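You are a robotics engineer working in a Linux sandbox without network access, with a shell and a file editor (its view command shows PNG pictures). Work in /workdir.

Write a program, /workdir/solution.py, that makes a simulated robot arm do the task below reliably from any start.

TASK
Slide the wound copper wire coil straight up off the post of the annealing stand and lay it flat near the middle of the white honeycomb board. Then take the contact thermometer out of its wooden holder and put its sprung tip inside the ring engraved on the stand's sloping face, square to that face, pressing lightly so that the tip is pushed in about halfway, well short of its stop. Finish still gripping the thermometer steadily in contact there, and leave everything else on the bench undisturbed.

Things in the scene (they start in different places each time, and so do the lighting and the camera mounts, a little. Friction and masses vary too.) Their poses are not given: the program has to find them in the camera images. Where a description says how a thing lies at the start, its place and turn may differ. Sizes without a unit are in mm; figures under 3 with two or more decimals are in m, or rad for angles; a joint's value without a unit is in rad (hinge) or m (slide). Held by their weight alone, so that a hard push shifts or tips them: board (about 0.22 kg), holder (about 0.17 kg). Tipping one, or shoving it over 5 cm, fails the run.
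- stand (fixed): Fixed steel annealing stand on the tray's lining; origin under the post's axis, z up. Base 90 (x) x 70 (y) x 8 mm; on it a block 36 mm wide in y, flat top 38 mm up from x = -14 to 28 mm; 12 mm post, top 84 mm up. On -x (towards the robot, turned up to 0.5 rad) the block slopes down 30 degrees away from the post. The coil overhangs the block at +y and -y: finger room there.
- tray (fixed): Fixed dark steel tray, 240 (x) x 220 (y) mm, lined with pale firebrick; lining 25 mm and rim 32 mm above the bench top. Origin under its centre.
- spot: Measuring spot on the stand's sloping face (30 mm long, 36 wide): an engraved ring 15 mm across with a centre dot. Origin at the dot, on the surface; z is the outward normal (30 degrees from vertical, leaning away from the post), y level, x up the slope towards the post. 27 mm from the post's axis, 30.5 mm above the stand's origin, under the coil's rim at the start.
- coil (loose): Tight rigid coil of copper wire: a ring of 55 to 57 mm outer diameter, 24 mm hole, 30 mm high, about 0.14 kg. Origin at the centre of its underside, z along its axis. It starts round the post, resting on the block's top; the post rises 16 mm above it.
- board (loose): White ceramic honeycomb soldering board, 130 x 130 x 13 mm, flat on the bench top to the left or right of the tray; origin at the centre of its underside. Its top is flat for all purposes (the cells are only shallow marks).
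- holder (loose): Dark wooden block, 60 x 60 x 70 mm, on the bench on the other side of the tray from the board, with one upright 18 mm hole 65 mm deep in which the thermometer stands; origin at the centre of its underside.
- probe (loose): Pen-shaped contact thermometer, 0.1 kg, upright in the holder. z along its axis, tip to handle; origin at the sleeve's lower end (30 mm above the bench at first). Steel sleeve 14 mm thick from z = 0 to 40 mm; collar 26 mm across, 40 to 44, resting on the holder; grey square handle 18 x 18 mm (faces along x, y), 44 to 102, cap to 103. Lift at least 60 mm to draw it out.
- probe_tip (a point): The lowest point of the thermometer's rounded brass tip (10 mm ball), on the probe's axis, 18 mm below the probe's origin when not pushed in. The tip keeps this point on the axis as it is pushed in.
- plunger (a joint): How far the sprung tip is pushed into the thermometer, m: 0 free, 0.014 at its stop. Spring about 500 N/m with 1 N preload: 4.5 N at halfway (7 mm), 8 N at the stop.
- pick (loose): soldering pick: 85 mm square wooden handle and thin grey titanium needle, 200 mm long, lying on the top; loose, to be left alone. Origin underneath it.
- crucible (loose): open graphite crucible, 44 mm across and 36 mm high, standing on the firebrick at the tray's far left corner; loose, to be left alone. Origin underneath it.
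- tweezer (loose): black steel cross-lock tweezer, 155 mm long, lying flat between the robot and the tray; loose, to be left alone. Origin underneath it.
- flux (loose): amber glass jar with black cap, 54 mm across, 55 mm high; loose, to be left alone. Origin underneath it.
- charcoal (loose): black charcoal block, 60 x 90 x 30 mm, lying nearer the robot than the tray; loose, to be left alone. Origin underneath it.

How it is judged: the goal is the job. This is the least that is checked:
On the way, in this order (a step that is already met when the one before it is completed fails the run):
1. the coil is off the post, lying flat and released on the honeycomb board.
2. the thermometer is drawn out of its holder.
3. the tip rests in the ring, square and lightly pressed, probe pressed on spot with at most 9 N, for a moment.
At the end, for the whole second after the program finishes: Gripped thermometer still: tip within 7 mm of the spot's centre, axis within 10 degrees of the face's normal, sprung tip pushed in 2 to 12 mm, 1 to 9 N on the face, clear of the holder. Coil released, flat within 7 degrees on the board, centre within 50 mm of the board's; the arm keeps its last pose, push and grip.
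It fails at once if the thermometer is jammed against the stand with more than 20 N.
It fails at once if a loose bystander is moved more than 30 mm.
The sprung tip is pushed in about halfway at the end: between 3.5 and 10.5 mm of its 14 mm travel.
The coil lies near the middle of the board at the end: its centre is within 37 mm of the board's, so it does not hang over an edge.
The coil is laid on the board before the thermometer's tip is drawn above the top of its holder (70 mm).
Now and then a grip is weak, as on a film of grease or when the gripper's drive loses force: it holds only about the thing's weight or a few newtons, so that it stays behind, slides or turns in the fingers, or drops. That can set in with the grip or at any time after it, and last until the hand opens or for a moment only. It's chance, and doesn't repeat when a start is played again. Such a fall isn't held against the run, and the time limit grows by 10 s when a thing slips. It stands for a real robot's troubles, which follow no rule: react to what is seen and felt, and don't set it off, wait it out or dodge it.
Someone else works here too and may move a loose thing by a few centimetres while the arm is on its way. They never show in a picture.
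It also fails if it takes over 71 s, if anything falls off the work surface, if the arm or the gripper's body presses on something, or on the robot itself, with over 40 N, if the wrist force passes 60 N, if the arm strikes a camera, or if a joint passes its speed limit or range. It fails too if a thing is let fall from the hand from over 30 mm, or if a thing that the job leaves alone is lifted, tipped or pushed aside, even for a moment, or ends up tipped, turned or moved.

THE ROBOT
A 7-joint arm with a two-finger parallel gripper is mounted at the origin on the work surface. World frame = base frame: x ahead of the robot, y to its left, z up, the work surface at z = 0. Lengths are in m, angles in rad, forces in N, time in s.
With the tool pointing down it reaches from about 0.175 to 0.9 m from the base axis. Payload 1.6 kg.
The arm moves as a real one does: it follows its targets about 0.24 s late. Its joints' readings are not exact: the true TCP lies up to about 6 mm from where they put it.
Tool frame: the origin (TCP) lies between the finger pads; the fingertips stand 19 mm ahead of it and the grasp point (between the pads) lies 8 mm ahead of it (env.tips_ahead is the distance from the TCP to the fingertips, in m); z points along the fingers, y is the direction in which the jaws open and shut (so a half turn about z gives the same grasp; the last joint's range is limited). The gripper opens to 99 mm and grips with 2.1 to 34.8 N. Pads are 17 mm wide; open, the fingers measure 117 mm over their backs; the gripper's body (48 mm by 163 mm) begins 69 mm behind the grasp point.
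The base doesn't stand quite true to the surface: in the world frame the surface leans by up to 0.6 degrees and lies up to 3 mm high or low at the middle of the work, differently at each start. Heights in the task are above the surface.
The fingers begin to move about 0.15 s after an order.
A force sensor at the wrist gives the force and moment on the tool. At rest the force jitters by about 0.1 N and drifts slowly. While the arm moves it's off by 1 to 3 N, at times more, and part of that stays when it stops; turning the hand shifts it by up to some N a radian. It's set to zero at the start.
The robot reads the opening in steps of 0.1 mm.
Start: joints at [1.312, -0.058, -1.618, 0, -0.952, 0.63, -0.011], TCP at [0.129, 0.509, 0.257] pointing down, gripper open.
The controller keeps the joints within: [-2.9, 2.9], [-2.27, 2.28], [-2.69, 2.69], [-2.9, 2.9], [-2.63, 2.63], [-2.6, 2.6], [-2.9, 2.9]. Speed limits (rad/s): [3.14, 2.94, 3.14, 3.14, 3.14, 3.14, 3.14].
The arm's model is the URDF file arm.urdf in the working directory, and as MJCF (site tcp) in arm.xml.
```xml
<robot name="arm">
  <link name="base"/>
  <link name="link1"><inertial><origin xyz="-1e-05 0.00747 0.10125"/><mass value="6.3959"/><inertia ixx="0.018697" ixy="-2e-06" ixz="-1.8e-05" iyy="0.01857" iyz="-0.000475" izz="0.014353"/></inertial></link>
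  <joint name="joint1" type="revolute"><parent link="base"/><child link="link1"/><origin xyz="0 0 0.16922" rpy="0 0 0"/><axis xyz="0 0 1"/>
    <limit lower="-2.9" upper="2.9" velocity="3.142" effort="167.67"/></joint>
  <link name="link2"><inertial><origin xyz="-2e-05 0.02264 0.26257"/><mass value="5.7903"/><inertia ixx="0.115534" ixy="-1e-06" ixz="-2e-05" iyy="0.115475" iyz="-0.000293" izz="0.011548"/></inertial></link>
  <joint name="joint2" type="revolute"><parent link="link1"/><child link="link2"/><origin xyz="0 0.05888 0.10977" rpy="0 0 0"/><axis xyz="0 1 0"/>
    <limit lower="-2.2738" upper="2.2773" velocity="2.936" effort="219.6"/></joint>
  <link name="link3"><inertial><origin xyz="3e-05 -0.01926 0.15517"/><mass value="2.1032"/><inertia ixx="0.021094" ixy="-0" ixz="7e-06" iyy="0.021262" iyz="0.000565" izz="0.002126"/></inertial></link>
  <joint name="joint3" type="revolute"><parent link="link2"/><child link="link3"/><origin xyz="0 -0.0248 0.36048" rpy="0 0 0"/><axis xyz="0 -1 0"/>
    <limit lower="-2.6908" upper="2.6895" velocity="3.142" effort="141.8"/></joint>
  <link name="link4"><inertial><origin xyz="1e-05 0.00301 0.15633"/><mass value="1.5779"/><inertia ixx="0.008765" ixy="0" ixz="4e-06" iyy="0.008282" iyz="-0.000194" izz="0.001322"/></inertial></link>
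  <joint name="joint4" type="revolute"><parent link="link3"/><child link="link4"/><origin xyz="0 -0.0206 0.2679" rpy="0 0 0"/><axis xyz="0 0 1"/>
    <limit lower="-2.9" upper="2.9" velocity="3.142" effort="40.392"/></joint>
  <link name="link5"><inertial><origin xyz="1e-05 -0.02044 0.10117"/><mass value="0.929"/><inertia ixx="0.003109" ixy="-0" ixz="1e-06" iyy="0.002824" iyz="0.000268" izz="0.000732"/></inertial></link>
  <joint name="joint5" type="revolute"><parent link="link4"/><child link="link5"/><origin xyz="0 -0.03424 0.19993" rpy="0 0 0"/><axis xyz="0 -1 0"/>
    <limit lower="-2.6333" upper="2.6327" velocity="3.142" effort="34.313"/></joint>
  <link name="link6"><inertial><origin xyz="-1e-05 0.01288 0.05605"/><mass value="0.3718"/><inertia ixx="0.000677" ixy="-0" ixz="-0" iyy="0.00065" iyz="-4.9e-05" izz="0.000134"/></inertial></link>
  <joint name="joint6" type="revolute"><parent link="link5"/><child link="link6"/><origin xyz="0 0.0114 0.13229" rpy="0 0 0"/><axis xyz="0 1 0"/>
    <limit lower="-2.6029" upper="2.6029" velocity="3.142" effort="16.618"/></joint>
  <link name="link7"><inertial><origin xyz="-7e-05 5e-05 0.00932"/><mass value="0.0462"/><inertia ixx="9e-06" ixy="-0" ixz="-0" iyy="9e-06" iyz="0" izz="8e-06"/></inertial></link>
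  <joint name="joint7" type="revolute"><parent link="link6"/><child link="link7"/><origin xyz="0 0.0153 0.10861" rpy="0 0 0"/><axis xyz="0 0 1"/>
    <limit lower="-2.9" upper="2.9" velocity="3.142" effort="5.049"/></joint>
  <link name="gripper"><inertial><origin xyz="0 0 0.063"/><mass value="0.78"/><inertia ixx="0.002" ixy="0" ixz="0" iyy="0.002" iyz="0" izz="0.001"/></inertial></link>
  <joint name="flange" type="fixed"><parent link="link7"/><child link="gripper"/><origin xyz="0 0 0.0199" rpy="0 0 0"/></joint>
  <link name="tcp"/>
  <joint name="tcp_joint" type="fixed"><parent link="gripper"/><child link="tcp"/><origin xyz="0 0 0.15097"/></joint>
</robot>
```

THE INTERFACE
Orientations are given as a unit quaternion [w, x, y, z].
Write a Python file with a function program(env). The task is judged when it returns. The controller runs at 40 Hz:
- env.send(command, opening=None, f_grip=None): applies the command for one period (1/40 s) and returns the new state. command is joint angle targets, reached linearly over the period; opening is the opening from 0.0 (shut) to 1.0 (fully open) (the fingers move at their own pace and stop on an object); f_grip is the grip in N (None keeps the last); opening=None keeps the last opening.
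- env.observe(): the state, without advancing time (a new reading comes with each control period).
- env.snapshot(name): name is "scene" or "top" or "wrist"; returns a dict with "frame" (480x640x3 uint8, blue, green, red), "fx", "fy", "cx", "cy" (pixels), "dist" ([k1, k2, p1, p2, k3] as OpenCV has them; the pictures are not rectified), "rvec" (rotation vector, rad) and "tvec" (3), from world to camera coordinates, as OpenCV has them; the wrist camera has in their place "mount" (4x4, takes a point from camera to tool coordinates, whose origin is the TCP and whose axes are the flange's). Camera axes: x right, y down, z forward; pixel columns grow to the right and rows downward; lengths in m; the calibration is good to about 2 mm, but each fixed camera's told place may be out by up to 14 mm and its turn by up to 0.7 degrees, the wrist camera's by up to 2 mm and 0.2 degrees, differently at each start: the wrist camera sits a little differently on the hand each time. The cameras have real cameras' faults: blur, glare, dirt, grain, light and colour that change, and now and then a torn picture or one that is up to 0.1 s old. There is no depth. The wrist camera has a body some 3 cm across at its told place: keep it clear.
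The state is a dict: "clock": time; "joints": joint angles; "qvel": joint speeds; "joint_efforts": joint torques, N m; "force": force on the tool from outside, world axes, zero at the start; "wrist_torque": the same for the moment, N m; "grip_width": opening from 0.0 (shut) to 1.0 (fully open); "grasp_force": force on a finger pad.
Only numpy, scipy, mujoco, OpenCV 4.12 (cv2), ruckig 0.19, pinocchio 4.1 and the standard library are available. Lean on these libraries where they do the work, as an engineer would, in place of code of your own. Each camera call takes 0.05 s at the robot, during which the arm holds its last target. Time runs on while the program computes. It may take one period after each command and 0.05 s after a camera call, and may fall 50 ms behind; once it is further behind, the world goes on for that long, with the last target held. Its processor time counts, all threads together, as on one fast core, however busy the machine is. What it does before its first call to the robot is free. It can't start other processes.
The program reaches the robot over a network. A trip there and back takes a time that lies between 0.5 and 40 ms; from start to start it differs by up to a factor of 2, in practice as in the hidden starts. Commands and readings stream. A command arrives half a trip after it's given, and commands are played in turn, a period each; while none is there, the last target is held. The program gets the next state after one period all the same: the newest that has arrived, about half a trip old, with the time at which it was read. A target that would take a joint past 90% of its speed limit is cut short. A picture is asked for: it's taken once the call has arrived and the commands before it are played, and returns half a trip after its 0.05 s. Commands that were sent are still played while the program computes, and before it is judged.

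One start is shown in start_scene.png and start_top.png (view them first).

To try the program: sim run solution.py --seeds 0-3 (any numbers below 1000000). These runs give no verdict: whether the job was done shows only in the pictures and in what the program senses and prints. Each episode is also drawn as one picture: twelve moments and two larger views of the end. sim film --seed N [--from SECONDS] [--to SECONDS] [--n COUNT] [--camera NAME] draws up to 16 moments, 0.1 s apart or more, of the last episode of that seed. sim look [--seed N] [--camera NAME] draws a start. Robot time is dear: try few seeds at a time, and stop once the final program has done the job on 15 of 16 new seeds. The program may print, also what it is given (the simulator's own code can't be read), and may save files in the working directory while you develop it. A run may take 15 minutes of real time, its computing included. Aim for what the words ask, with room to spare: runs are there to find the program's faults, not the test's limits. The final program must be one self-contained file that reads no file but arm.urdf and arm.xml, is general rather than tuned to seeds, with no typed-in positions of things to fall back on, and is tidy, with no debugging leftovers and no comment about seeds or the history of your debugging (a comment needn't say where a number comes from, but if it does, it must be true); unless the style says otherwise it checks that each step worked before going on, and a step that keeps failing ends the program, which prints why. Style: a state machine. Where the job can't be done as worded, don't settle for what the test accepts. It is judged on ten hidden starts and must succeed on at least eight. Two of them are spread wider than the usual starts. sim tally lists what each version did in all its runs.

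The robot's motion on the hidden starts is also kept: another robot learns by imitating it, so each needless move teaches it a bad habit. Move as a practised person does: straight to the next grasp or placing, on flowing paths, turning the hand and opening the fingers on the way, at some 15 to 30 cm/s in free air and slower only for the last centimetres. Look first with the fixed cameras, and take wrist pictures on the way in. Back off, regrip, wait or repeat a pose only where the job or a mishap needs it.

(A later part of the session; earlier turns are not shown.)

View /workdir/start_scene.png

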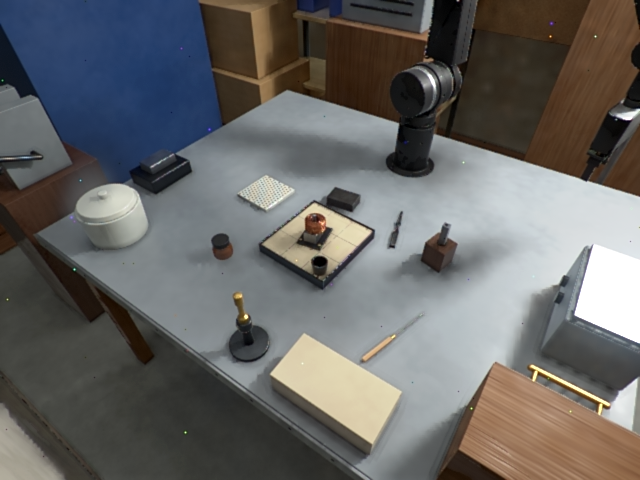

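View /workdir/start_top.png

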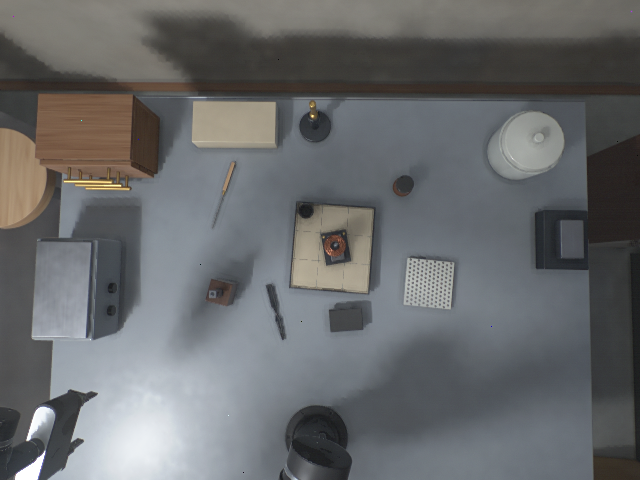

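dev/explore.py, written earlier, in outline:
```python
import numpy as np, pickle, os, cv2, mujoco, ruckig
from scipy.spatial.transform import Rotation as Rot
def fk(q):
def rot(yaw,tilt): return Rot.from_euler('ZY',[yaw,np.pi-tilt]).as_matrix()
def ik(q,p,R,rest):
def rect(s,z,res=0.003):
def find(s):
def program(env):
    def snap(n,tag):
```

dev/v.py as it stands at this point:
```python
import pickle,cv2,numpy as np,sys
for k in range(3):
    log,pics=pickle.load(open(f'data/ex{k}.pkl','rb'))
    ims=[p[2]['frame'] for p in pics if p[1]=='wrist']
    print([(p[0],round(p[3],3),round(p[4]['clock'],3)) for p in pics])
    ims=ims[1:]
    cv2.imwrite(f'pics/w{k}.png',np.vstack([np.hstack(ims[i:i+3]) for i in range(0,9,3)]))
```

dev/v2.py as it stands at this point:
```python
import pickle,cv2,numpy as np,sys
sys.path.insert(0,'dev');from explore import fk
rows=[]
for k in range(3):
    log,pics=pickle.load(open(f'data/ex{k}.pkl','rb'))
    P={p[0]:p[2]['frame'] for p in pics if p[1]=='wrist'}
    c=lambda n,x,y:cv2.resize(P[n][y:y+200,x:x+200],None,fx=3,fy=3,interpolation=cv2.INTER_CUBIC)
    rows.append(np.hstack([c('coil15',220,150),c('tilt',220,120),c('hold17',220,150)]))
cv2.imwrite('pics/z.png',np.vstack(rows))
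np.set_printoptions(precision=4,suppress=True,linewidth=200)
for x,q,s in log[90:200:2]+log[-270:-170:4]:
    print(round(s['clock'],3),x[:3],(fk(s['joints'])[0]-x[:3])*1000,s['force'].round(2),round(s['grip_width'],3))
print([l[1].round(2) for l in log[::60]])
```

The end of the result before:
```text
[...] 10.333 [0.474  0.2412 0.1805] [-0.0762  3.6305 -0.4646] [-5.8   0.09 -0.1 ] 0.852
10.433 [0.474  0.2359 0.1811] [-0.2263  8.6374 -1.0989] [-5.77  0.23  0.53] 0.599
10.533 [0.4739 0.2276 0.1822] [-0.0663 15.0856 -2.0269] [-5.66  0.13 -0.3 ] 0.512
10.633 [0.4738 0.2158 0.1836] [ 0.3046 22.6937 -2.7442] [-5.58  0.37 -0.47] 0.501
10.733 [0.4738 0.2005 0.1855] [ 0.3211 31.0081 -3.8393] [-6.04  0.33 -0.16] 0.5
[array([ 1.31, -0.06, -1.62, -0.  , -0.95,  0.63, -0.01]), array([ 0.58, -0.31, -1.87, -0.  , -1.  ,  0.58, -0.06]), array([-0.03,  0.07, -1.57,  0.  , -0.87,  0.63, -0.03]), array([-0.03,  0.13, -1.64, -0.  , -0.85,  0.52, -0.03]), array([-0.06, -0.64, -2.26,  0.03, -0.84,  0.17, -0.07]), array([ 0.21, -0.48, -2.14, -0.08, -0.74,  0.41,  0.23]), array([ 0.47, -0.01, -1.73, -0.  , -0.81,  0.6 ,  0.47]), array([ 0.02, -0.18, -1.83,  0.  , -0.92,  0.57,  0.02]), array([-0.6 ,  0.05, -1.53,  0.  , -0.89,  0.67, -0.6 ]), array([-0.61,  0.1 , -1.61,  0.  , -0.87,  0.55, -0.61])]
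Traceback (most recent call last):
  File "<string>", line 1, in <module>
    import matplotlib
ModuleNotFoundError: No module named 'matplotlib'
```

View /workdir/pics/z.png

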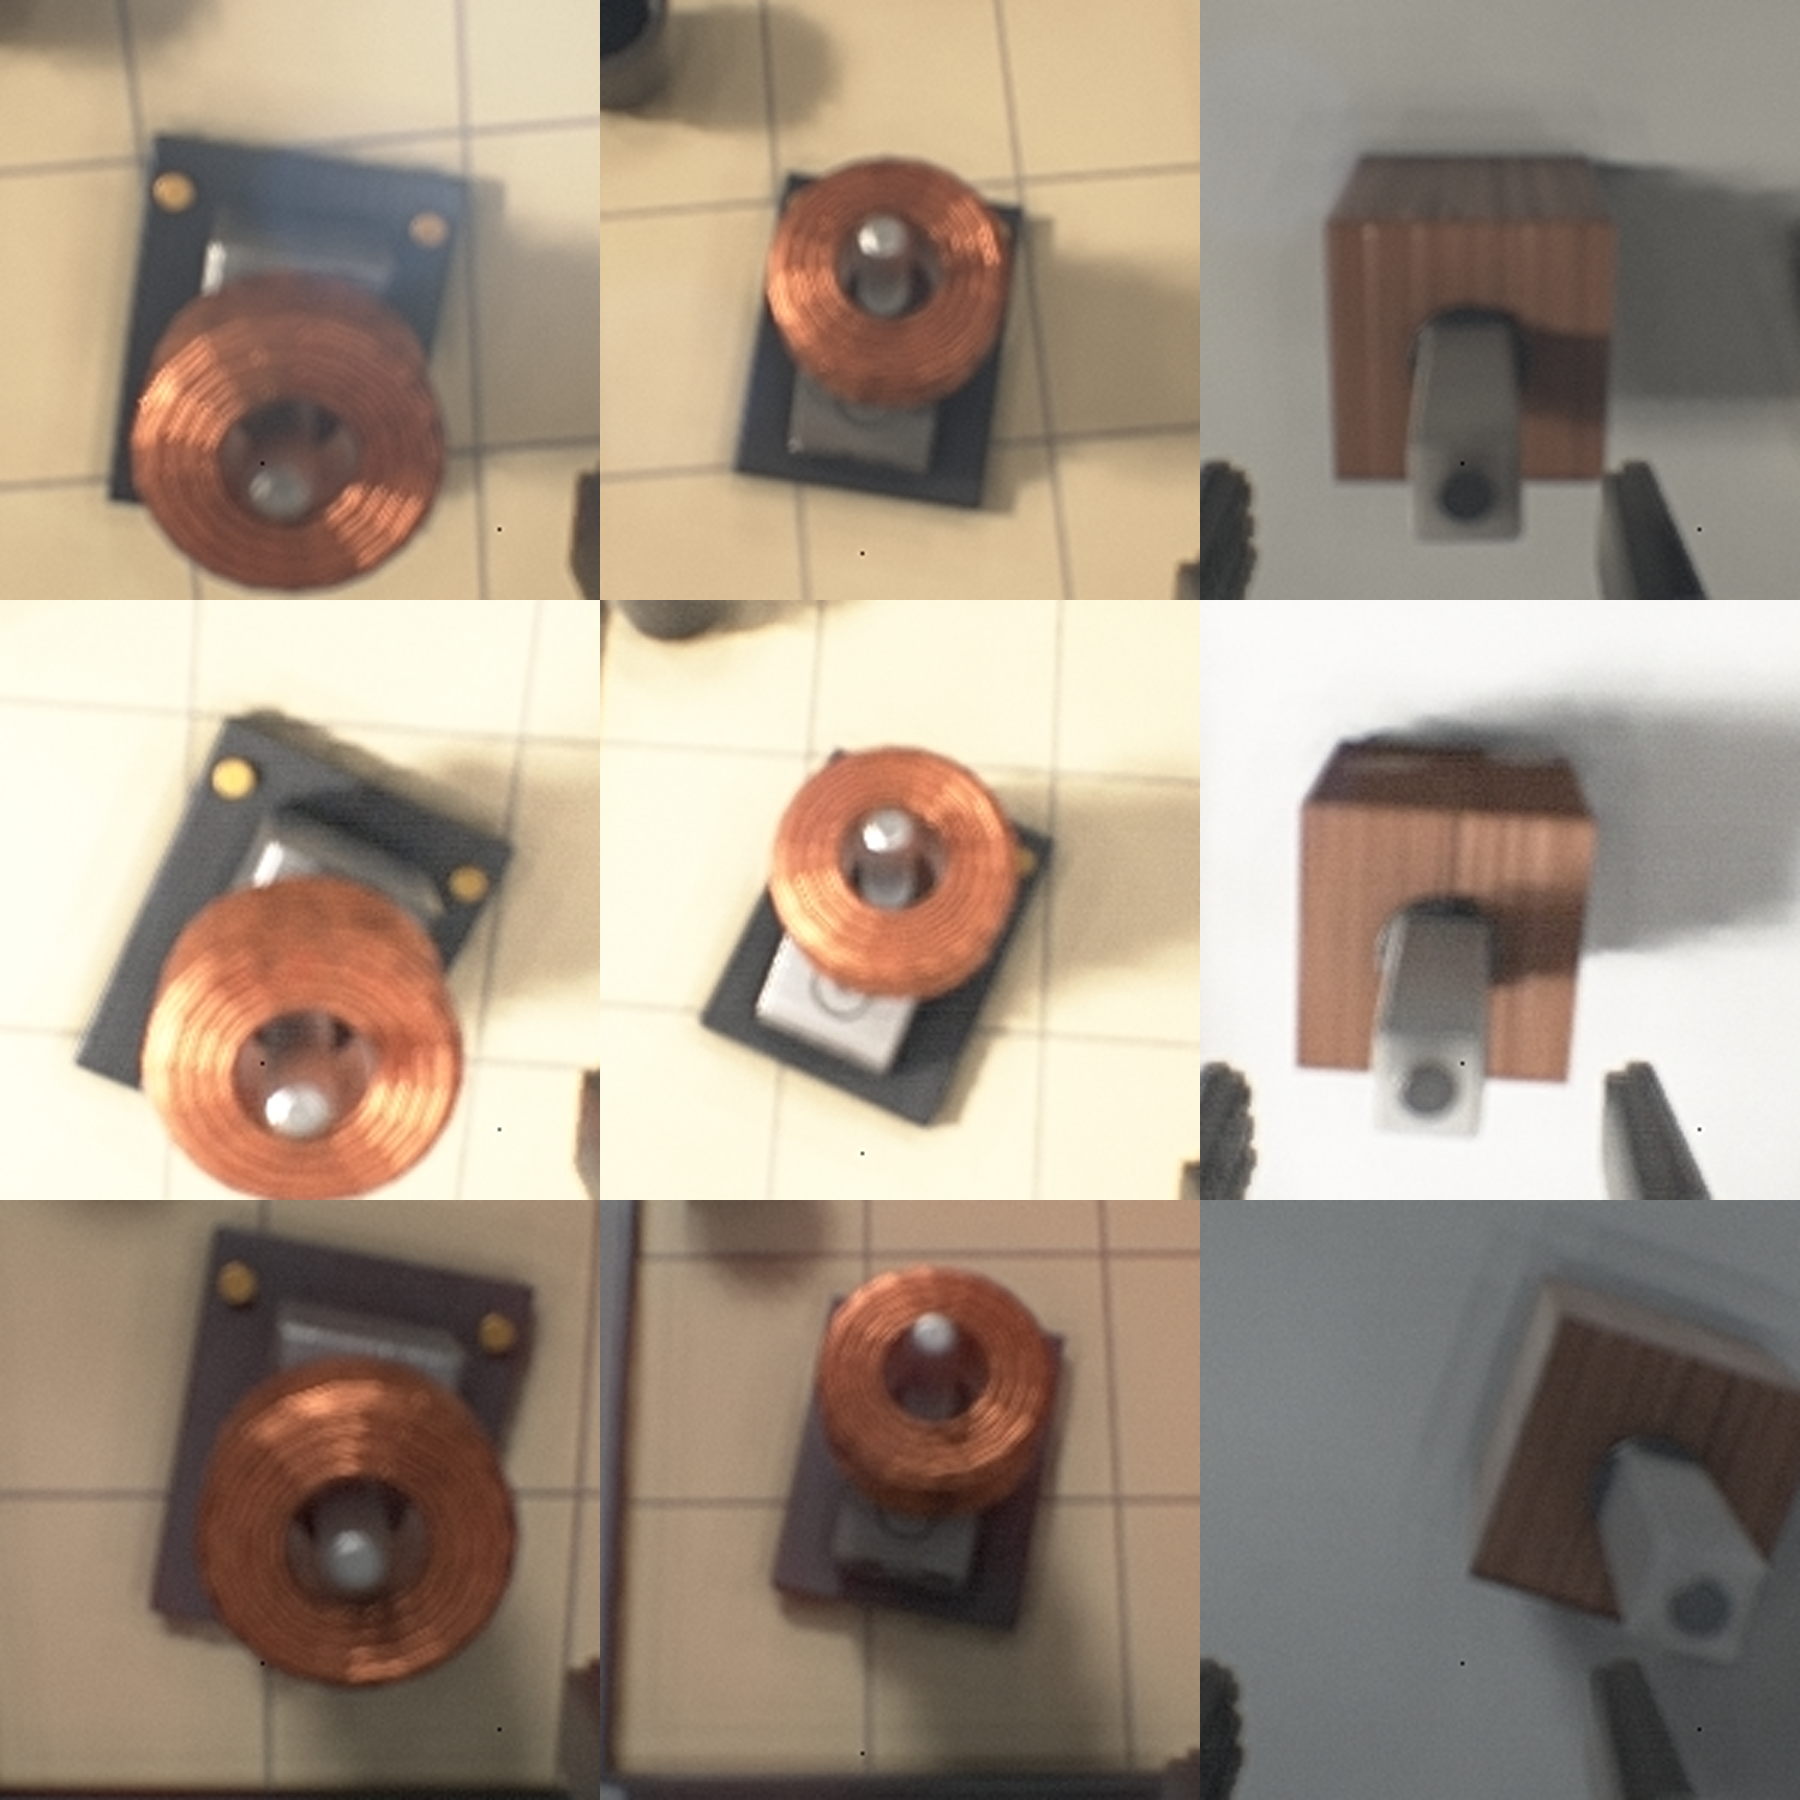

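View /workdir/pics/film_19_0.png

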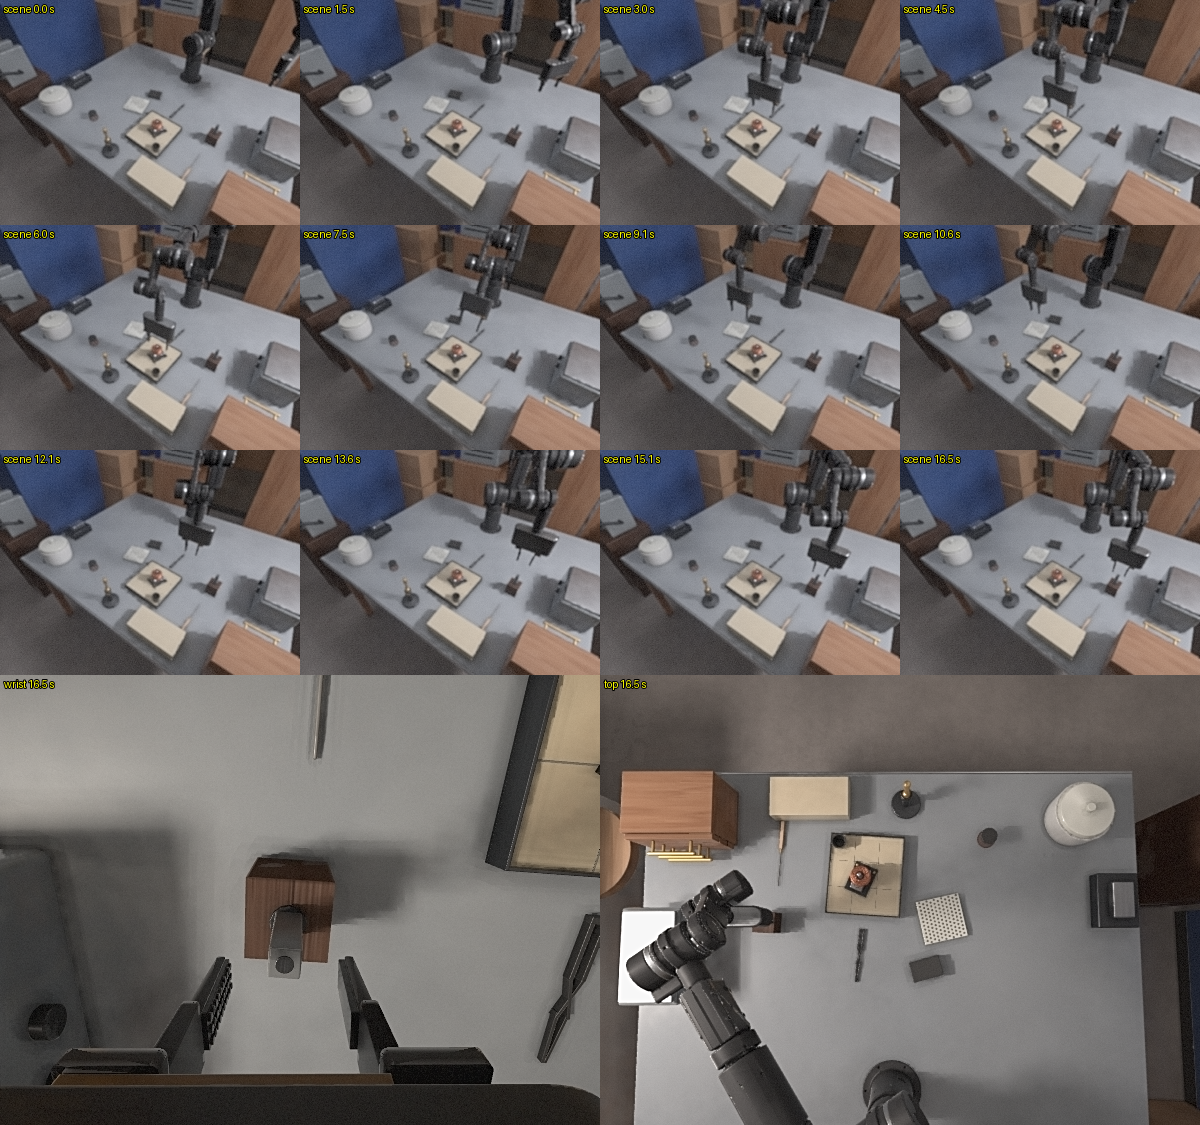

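```bash
cd /workdir; cat > dev/vis.py <<'E'
import cv2
import numpy as np
from scipy.spatial import ConvexHull
from scipy.spatial.transform import Rotation

cv2.setNumThreads(1)
MM = 0.001

# ---------------------------------------------------------------- geometry

def frame(position=(0, 0, 0), yaw=0.0, pitch=0.0, roll=0.0):
    pose = np.eye(4)
    pose[:3, :3] = Rotation.from_euler("ZYX", [yaw, pitch, roll]).as_matrix()
    pose[:3, 3] = position
    return pose


def moved(pose, shift):
    pose = pose.copy()
    pose[:3, 3] += shift
    return pose


def apply(pose, points):
    return np.asarray(points) @ pose[:3, :3].T + pose[:3, 3]


def heading(pose):
    return np.arctan2(pose[1, 0], pose[0, 0])


def circle(radius, z, count=24):
    angle = np.arange(count) * 2 * np.pi / count
    return np.c_[radius * np.cos(angle), radius * np.sin(angle), np.full(count, z)]


def box(width, depth, bottom, top):
    return np.array([(x * width / 2, y * depth / 2, z) for x in (-1, 1) for y in (-1, 1) for z in (bottom, top)])


def cylinder(radius, bottom, top):
    return np.r_[circle(radius, bottom), circle(radius, top)]


class Solid:
    """A convex part, given by its corners in mm, with sample points along its edges."""

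    def __init__(self, corners, creases=False, spacing=3.0):
        hull = ConvexHull(np.asarray(corners) * MM)
        normals = hull.equations[:, :3]
        self.planes = np.unique(hull.equations.round(6), axis=0)
        rows = []
        for face, neighbours in enumerate(hull.neighbors):
            for other in neighbours[neighbours > face]:
                bend = normals[face] @ normals[other]
                if bend < 0.999:
                    a, b = hull.points[np.intersect1d(hull.simplices[face], hull.simplices[other])]
                    length = np.linalg.norm(b - a)
                    count = max(1, round(length / (spacing * MM)))
                    rows += [np.r_[a + (b - a) * (i + 0.5) / count, (b - a) / length, normals[face], normals[other],
                                   creases and bend < 0.7] for i in range(count)]
        self.samples = np.array(rows)

    def edges(self, eye):
        """Points and tangents on the outline, and on the creases that face the eye."""
        sight = eye - self.samples[:, :3]
        first = np.einsum("ij,ij->i", sight, self.samples[:, 6:9]) > 0
        second = np.einsum("ij,ij->i", sight, self.samples[:, 9:12]) > 0
        return self.samples[(first != second) | (first & (self.samples[:, 12] > 0)), :6]

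    def hides(self, eye, points, margin):
        """Which points lie behind this part, grown by the margin."""
        start = points @ self.planes[:, :3].T + self.planes[:, 3] - margin
        end = self.planes[:, :3] @ eye + self.planes[:, 3] - margin
        crossing = start / (start - end + 1e-12)
        enter = np.where(start > 0, np.where(end > 0, 2, crossing), 0).max(axis=1)
        leave = np.where(end > 0, crossing, 1).min(axis=1)
        return enter < leave


class Shape:
    """Solids, and circles (radius, z in mm) that show on their top or bottom faces."""

    def __init__(self, *solids, circles=()):
        self.solids = solids
        self.marks = np.zeros((0, 6))
        for radius, z in circles:
            self.marks = np.r_[self.marks, np.c_[circle(radius, z, 16) * MM, np.roll(circle(1, 0, 16), -4, axis=0)]]

    def edges(self, eye):
        rows = np.vstack([solid.edges(eye) for solid in self.solids] + [self.marks])
        return rows[~self.hides(eye, rows[:, :3], -0.3 * MM)]

    def hides(self, eye, points, margin):
        return np.any([solid.hides(eye, points, margin) for solid in self.solids], axis=0)


BLOCK_PROFILE = [(-40, 8), (-40, 23), (-14, 38), (28, 38), (28, 8)]
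STAND = Shape(Solid(box(90, 70, 0, 8)),
              Solid([(x, y, z) for x, z in BLOCK_PROFILE for y in (-18, 18)], spacing=4),
              Solid(cylinder(6, 38, 84), spacing=8))
COIL = Shape(Solid(cylinder(28, -15, 15), spacing=5), circles=[(12, 15), (12, -15)])
HOLDER = Shape(Solid(box(60, 60, 0, 70), creases=True, spacing=4))
BOARD = Shape(Solid(box(130, 130, 0, 13), spacing=6))
HANDLE = Shape(Solid(box(18, 18, -36, 22)), Solid(cylinder(13, -40, -36), spacing=6), circles=[(5, 23)])

# ---------------------------------------------------------------- vision

class View:
    """A picture with its camera's pose; `screens` are (shape, pose) pairs that may hide things."""

    def __init__(self, shot, pose, screens=()):
        self.image = shot["frame"]
        self.matrix = np.array([[shot["fx"], 0, shot["cx"]], [0, shot["fy"], shot["cy"]], [0, 0, 1]])
        self.distortion = np.asarray(shot["dist"], float)
        self.pose, self.inverse = pose, np.linalg.inv(pose)
        self.screens = list(screens)
        self.smooth = cv2.GaussianBlur(self.image.astype(np.float32), (5, 5), 0.9)
        self._directions = None

    def project(self, points):
        """Pixels of world points, and their derivatives by those points."""
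        pixels, slopes = cv2.projectPoints(apply(self.inverse, points), np.zeros(3), np.zeros(3), self.matrix, self.distortion)
        return pixels[:, 0], slopes[:, 3:6].reshape(-1, 2, 3) @ self.inverse[:3, :3]

    def hidden(self, points, screens=()):
        local = apply(self.inverse, points)
        hidden = (np.abs(local[:, 0]) > 0.78 * local[:, 2]) | (np.abs(local[:, 1]) > 0.59 * local[:, 2])
        for shape, pose in [*self.screens, *screens]:
            back = np.linalg.inv(pose)
            hidden |= shape.hides(apply(back, self.pose[:3, 3]), apply(back, points), 1.0 * MM)
        return hidden

    def outline(self, shape, pose, screens=()):
        """The shape's visible edge points: in its own frame, as pixels, their normals and derivatives."""
        rows = shape.edges(apply(np.linalg.inv(pose), self.pose[:3, 3]))
        rows = rows[~self.hidden(apply(pose, rows[:, :3]), screens)]
        if len(rows) < 12:
            return None
        pixels, slopes = self.project(apply(pose, rows[:, :3]))
        along = np.einsum("nij,nj->ni", slopes, rows[:, 3:] @ pose[:3, :3].T)
        normals = along[:, ::-1] * (1, -1) / (np.linalg.norm(along, axis=1, keepdims=True) + 1e-9)
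        return rows[:, :3], pixels, normals, slopes

    def plan(self, centre, half, step):
        """The picture redrawn on the level plane through `centre`, and a map from its cells to the world."""
        count = 2 * np.round(np.array(half) / step).astype(int) + 1
        corner = np.r_[centre[:2] - (count // 2) * step, centre[2]]
        rays = np.c_[self.inverse[:3, 1] * step, self.inverse[:3, 0] * step, apply(self.inverse, corner)]
        maps = cv2.initUndistortRectifyMap(self.matrix, self.distortion, np.linalg.inv(rays), np.eye(3),
                                           tuple(map(int, count[::-1])), cv2.CV_32FC1)
        image = cv2.remap(self.image, *maps, cv2.INTER_LINEAR, borderMode=cv2.BORDER_REPLICATE).astype(np.float32)
        return image, corner + step * np.stack([*np.indices(count), np.zeros(count)], axis=-1)

    def directions(self):
        """Edge direction (cosine and sine of the doubled angle) at half size, fading where edges are weak."""
        if self._directions is None:
            small = cv2.resize(self.smooth, None, fx=0.5, fy=0.5, interpolation=cv2.INTER_AREA)
            gx, gy = cv2.Sobel(small, -1, 1, 0, ksize=1), cv2.Sobel(small, -1, 0, 1, ksize=1)
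            xx, yy, xy = (cv2.GaussianBlur(cv2.transform(a, np.ones((1, 3))), (3, 3), 0.7) for a in (gx * gx, gy * gy, gx * gy))
            total = xx + yy
            total += 0.5 * cv2.blur(total, (9, 9)) + 4 * np.median(total[::4, ::4]) + 30
            self._directions = cv2.merge([(xx - yy) / total, 2 * xy / total])
        return self._directions

    def search(self, shape, poses, shifts, screens=()):
        """The best match of the shape's edges among the poses, each tried at every shift."""
        best, best_score = poses[0], -1
        for pose in poses:
            seen = self.outline(shape, pose, screens)
            if seen is None:
                continue
            pixels, normals, slopes = (a[::1 + len(a) // 80] for a in seen[1:])
            where = pixels + (shifts @ slopes.reshape(-1, 3).T).reshape(len(shifts), -1, 2)
            found = cv2.remap(self.directions(), (where / 2 - 0.25).astype(np.float32), None, cv2.INTER_LINEAR)
            wanted = np.c_[normals[:, 0] ** 2 - normals[:, 1] ** 2, 2 * normals[:, 0] * normals[:, 1]]
            scores = found.reshape(len(shifts), -1) @ wanted.ravel() / len(pixels)
            if scores.max() > best_score:
                best, best_score = moved(pose, shifts[scores.argmax()]), scores.max()
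        return best

    def edge_offsets(self, pixels, normals, reach):
        """Distance along each normal to the nearest strong edge, and whether there is one."""
        steps = np.arange(-reach - 2, reach + 3)
        line = pixels[:, None] + steps[:, None] * normals[:, None]
        side = 1.5 * normals[:, None, ::-1] * (1, -1)
        left, middle, right = (cv2.remap(self.smooth, (line + k * side).astype(np.float32), None, cv2.INTER_LINEAR,
                                         borderMode=cv2.BORDER_REPLICATE) for k in (-1, 0, 1))
        profile = (left + middle + right) / 3
        across = np.linalg.norm(profile[:, 2:] - profile[:, :-2], axis=2)
        before, here, after = across[:, :-2], across[:, 1:-1], across[:, 2:]
        peaks = (here >= before) & (here > after)
        index = np.arange(len(pixels)), (here * peaks * np.exp(-0.5 * (steps[2:-2] / reach) ** 2)).argmax(axis=1)
        offsets = steps[2:-2][index[1]] + (after - before)[index] / (2 * (2 * here - before - after)[index] + 1e-6)
        lengthwise = np.linalg.norm(right - left, axis=2)[:, 2:-2][index]
        good = peaks[index] & (here[index] > 3) & (here[index] > 1.2 * lengthwise)
        return np.where(good, offsets, 0), good

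    def fit(self, shape, pose, slack, screens=(), prior=None):
        """Refine a pose on the edges; `slack` is the prior's spread along and about its own axes.

        Returns the pose and the share of the outline that lies on an edge of the picture."""
        prior = pose if prior is None else prior
        stiffness = 1 / np.square(slack)
        for reach in (5, 3, 2):
            seen = self.outline(shape, pose, screens)
            if seen is None:
                return pose, 0.0
            points, pixels, normals, slopes = seen
            offsets, good = self.edge_offsets(pixels, normals, reach)
            push = np.einsum("ni,nij->nj", normals, slopes) @ pose[:3, :3]
            jacobian = np.c_[push, np.cross(points, push)]
            back = np.linalg.inv(pose) @ prior
            pull = np.r_[back[:3, 3], Rotation.from_matrix(back[:3, :3]).as_rotvec()]
            step = np.zeros(6)
            for _ in range(4):
                weights = 0.2 * good / (1 + ((offsets - jacobian @ step) / (0.4 * reach)) ** 2) ** 2
                step = np.linalg.solve(jacobian.T * weights @ jacobian + np.diag(stiffness),
                                       jacobian.T @ (weights * offsets) + stiffness * pull)
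            change = moved(np.eye(4), step[:3])
            change[:3, :3] = cv2.Rodrigues(step[3:])[0]
            pose = pose @ change
        return pose, np.mean(good & (np.abs(offsets - jacobian @ step) < 1.2))


def grid(radius, step, first=(1, 0, 0), second=(0, 1, 0)):
    ticks = np.arange(-round(radius / step), round(radius / step) + 1) * step
    return (ticks[:, None, None] * first + ticks[None, :, None] * second).reshape(-1, 3)


def turns(pose, span, step):
    return [pose @ frame(yaw=k * step) for k in range(-round(span / step), round(span / step) + 1)]
E
cat > dev/t1.py <<'E'
import pickle,sys,time
sys.path.insert(0,'dev');from explore import fk,find
from vis import *
np.set_printoptions(precision=1,suppress=True,linewidth=200)
def T(q):
    p,R=fk(q);t=np.eye(4);t[:3,:3]=R;t[:3,3]=p;return t
def draw(v,items):
    im=cv2.resize(v.image,None,fx=3,fy=3,interpolation=cv2.INTER_CUBIC)
    for sh,p,sc in items:
        px=v.outline(sh,p,sc)[1]
        for u in px:cv2.circle(im,tuple(((u+.5)*3-.5).round().astype(int)),1,(0,255,0),-1)
    c=np.clip(px.mean(0),100,(540,380)).astype(int)*3
    return im[c[1]-300:c[1]+300,c[0]-300:c[0]+300]
rows=[]
for k in range(3):
    log,pics=pickle.load(open(f'data/ex{k}.pkl','rb'))
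    coil,board,holder=find(pics[0][2]);ims=[]
    ts=np.array([l[2]['clock'] for l in log]+[p[4]['clock'] for p in pics]);qs=np.array([l[2]['joints'] for l in log]+[p[4]['joints'] for p in pics]);o=ts.argsort()
    for tag,n,f,t0,st in pics[2:]:
        t=time.process_time()
        q=[np.interp(st['clock']-.05,ts[o],qs[o,j]) for j in range(7)]
        v=View(f,T(q)@f['mount'])
        if tag[:4] in('coil','tilt'):
            c=v.search(COIL,[frame([*coil[:2],.078])],grid(.03,.002));c,qc=v.fit(COIL,c,[.01,.01,.005,.002,.002,.002])
            sc=[(COIL,c)]
            s=v.search(STAND,turns(frame(c[:3,3]-[0,0,.053]),.6,.1),grid(.008,.002),sc);s,qs_=v.fit(STAND,s,[.01,.01,.005,.002,.002,.2],sc)
            print(k,tag,c[:3,3]*1000,round(qc,2),s[:3,3]*1000,round(heading(s),3),round(qs_,2),time.process_time()-t)
            if tag in('coil15','tilt'):ims.append(draw(v,[(COIL,c,[]),(STAND,s,sc)]))
        if tag[:4]=='hold':
            h=v.search(HOLDER,turns(frame([*holder[:2],0]),.8,.1),grid(.04,.003));sc=[(HANDLE,h@frame([0,0,.11]))]
            h,qh=v.fit(HOLDER,h,[.01,.01,.005,.002,.002,.2],sc)
            p,qp=v.fit(HANDLE,h@frame([0,0,.11]),[.003,.003,.001,.002,.002,.2])
            print(k,tag,h[:3,3]*1000,round(heading(h),3),round(qh,2),p[:3,3]*1000,round(heading(p),3),round(qp,2),time.process_time()-t)
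            if tag=='hold17':ims.append(draw(v,[(HOLDER,h,sc),(HANDLE,p,[])]))
    rows.append(np.hstack(ims))
cv2.imwrite('pics/z.png',np.vstack(rows))
E
python dev/t1.py
```

View /workdir/pics/z.png

```text
0 coil22_mv [532.8 -50.4  78.9] 0.67 [531.3 -50.3  24.1] -0.158 0.7 0.03623075100000017
0 coil22_mv [533.7 -50.5  79. ] 0.71 [530.7 -49.5  22.3] -0.155 0.75 0.03734587299999981
0 coil22_mv [533.9 -50.6  78.6] 0.6 [530.6 -49.3  21.1] -0.156 0.7 0.03169614199999993
0 coil22 [533.7 -50.7  78.3] 0.65 [530.2 -49.3  20.6] -0.153 0.63 0.031368754000000054
0 coil15_mv [534.3 -50.7  78.2] 0.63 [530.4 -49.2  20.1] -0.154 0.62 0.030385463999999862
0 coil15 [533.7 -50.2  77.4] 0.71 [530.3 -48.4  21.2] -0.154 0.58 0.029063199999999956
0 tilt [530.8 -50.3  77.8] 0.69 [531.1 -48.8  20.5] -0.155 0.73 0.03220741199999999
0 hold25 [415.5 223.1   0.3] -0.013 0.78 [414.9 224.1 110.4] 0.024 0.74 0.04881626900000002
0 hold17 [414.9 223.8   0.8] -0.013 0.82 [414.9 224.3 110.9] 0.063 0.8 0.048348594999999994
1 coil22_mv [620.1  78.8  79.6] 0.52 [618.   80.7  26.3] -0.434 0.56 0.03620823999999989
1 coil22_mv [619.   79.7  79.3] 0.65 [621.2  79.5  26.2] -0.428 0.61 0.03390601500000012
1 coil22_mv [619.2  79.5  78.9] 0.63 [621.3  79.5  24.7] -0.427 0.6 0.034761825999999996
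1 coil22 [619.4  79.4  78.8] 0.65 [621.1  79.5  24.7] -0.426 0.64 0.03285213699999989
1 coil15_mv [619.8  79.2  78.8] 0.67 [621.1  79.5  24.7] -0.427 0.64 0.03247939600000027
1 coil15 [619.9  79.2  79.4] 0.67 [620.6  79.8  24.3] -0.423 0.65 0.03193225799999988
1 tilt [619.6  79.7  79.9] 0.67 [618.4  82.9  25. ] -0.43 0.6 0.034512898000000014
1 hold25 [492.9 356.2   1. ] -0.07 0.87 [492.3 356.2 111. ] -0.163 0.53 0.04806430600000011
1 hold17 [492.5 356.5   2.5] -0.068 0.88 [491.9 355.9 112.4] -0.099 0.58 0.048589628999999857
2 coil22_mv [580.1 -32.   79.7] 0.75 [577.5 -31.8  24.5] -0.195 0.63 0.03404795699999985
2 coil22_mv [580.  -32.3  77.5] 0.69 [580.8 -31.8  32.7] -0.193 0.44 0.032402453
2 coil22_mv [580.  -32.4  79.2] 0.67 [579.4 -31.5  27.8] -0.195 0.38 0.03332445499999981
2 coil22 [579.3 -32.5  77.7] 0.73 [576.9 -31.   22.5] -0.191 0.58 0.03200398300000007
2 coil15_mv [579.1 -32.5  77.3] 0.69 [576.9 -30.9  22.4] -0.192 0.53 0.03256450799999966
2 coil15 [579.4 -31.7  77.7] 0.73 [577.  -30.4  25.3] -0.19 0.61 0.032252595999999745
2 tilt [578.3 -31.6  78. ] 0.58 [577.8 -30.7  23.6] -0.192 0.62 0.03173472699999991
2 hold25 [ 475.5 -358.8    0.5] -0.323 0.51 [ 475.5 -360.2  110.5] -0.278 0.34 0.04667743000000035
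2 hold17 [ 476.4 -358.5    1.3] -0.313 0.55 [ 476.2 -358.5  111.3] -0.337 0.19 0.046105127000000135
```

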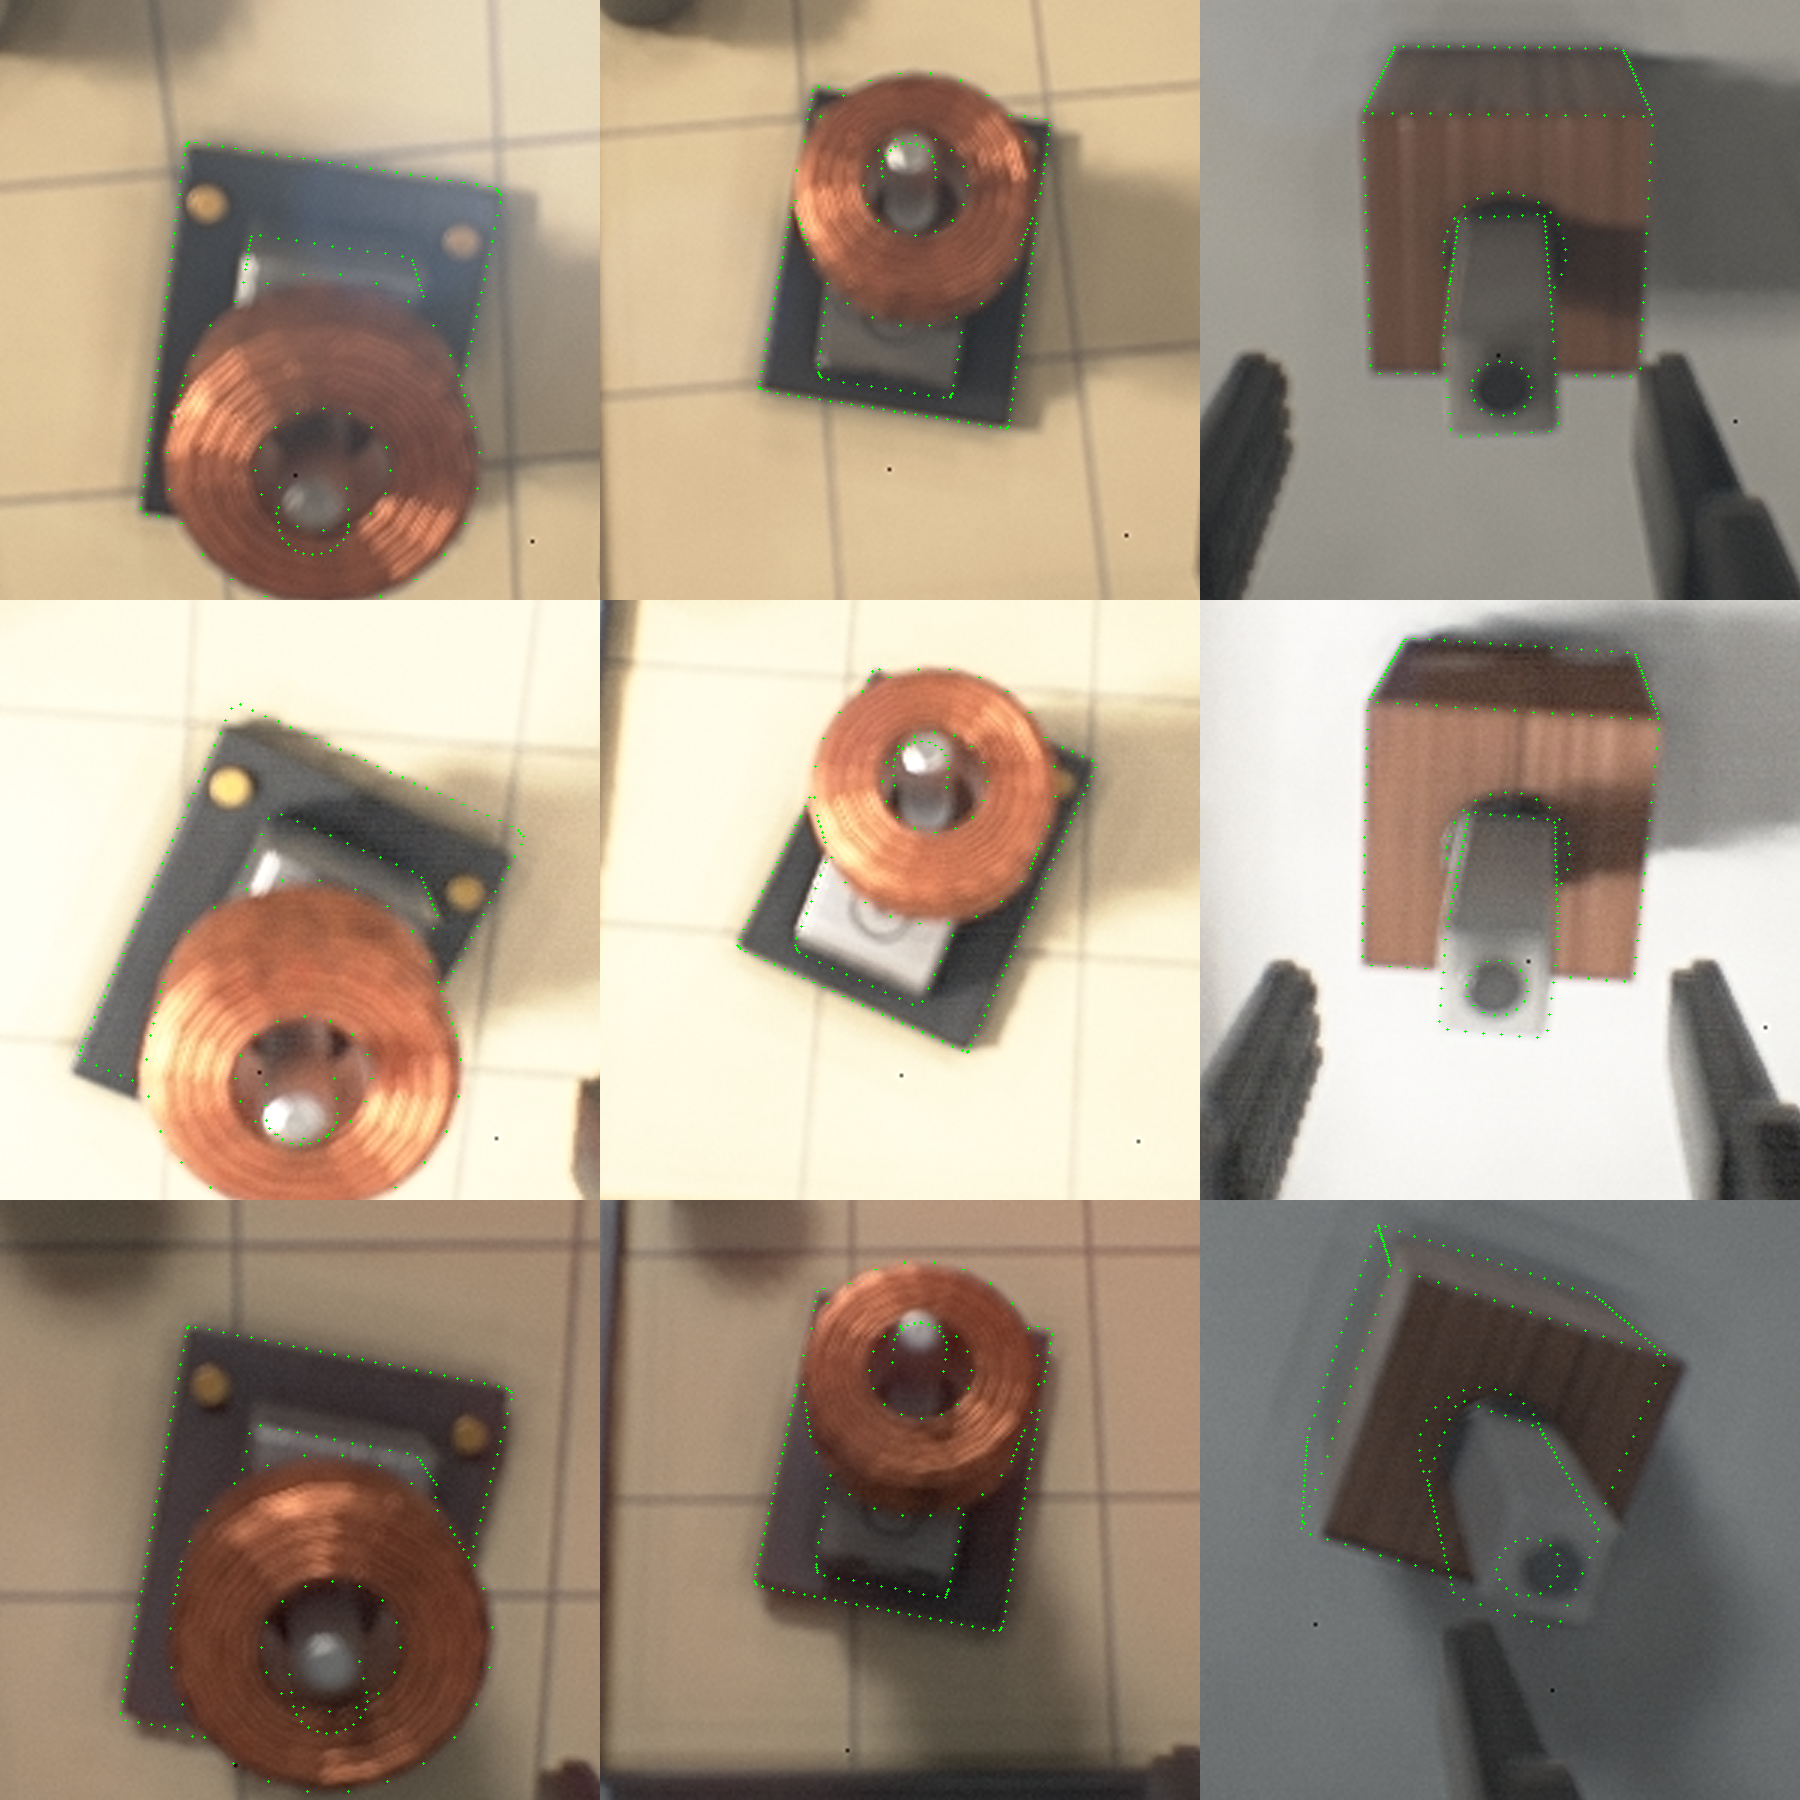

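```bash
cd /workdir; cat > dev/t2.py <<'E'
import pickle,sys,time
sys.path.insert(0,'dev');from explore import fk,find
from vis import *
np.set_printoptions(precision=1,suppress=True,linewidth=200)
def T(q):
    p,R=fk(q);t=np.eye(4);t[:3,:3]=R;t[:3,3]=p;return t
BASE=Shape(Solid(box(90,70,0,8)))
rows=[]
for k in range(3):
    log,pics=pickle.load(open(f'data/ex{k}.pkl','rb'))
    coil,board,holder=find(pics[0][2]);ims=[]
    for tag,n,f,t0,st in pics[2:]:
        if tag not in('coil22','coil15','tilt'):continue
        v=View(f,T(st['joints'])@f['mount'])
        c=v.search(COIL,[frame([*coil[:2],.078])],grid(.03,.002));c,qc=v.fit(COIL,c,[.01,.01,.005,.002,.002,.002])
        sc=[(COIL,c)]
        s=v.search(BASE,turns(frame(c[:3,3]-[0,0,.053]),.6,.1),grid(.01,.002),sc);s,q=v.fit(BASE,s,[.01,.01,.005,.002,.002,.2],sc)
        print(k,tag,s[:3,3]*1000,round(q,2),apply(np.linalg.inv(s),c[:3,3])*1000)
        if tag=='tilt':
            # orthoview of the slope plane, 8 px/mm, centred where the spot would be for a centred base
            sp=s@frame([-.027,0,.0305],pitch=-np.pi/6)
            g=np.mgrid[30:-30:480j,30:-30:480j].reshape(2,-1).T*MM
            uv=v.project(apply(sp,np.c_[g,0*g[:,0]]))[0].reshape(480,480,2).astype(np.float32)
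            im=cv2.remap(v.image,uv,None,cv2.INTER_CUBIC);cv2.circle(im,(240,240),60,(0,255,0));cv2.rectangle(im,(96,120),(384,360),(0,255,0));rows.append(im)
cv2.imwrite('pics/z.png',np.hstack(rows))
E
python dev/t2.py
```

View /workdir/pics/z.png

```text
0 coil22 [530.2 -49.3  20.8] 0.88 [ 3.7 -0.8 57.5]
0 coil15 [530.3 -48.4  21.1] 0.87 [ 3.7 -1.2 56.2]
0 tilt [531.2 -48.8  19.9] 0.92 [-0.1 -1.5 57.9]
1 coil22 [621.3  79.3  24.9] 0.73 [-1.6 -0.7 54.1]
1 coil15 [620.4  79.8  24.1] 0.77 [-0.4 -0.8 55.1]
1 tilt [618.5  83.   25.5] 0.87 [ 2.5 -2.4 54.4]
2 coil22 [576.9 -31.1  22.9] 0.78 [ 2.6 -1.  54.9]
2 coil15 [576.8 -30.3  23.2] 0.76 [ 2.9 -0.8 54.5]
2 tilt [578.  -30.7  23.9] 0.82 [ 0.6 -0.7 54. ]
```

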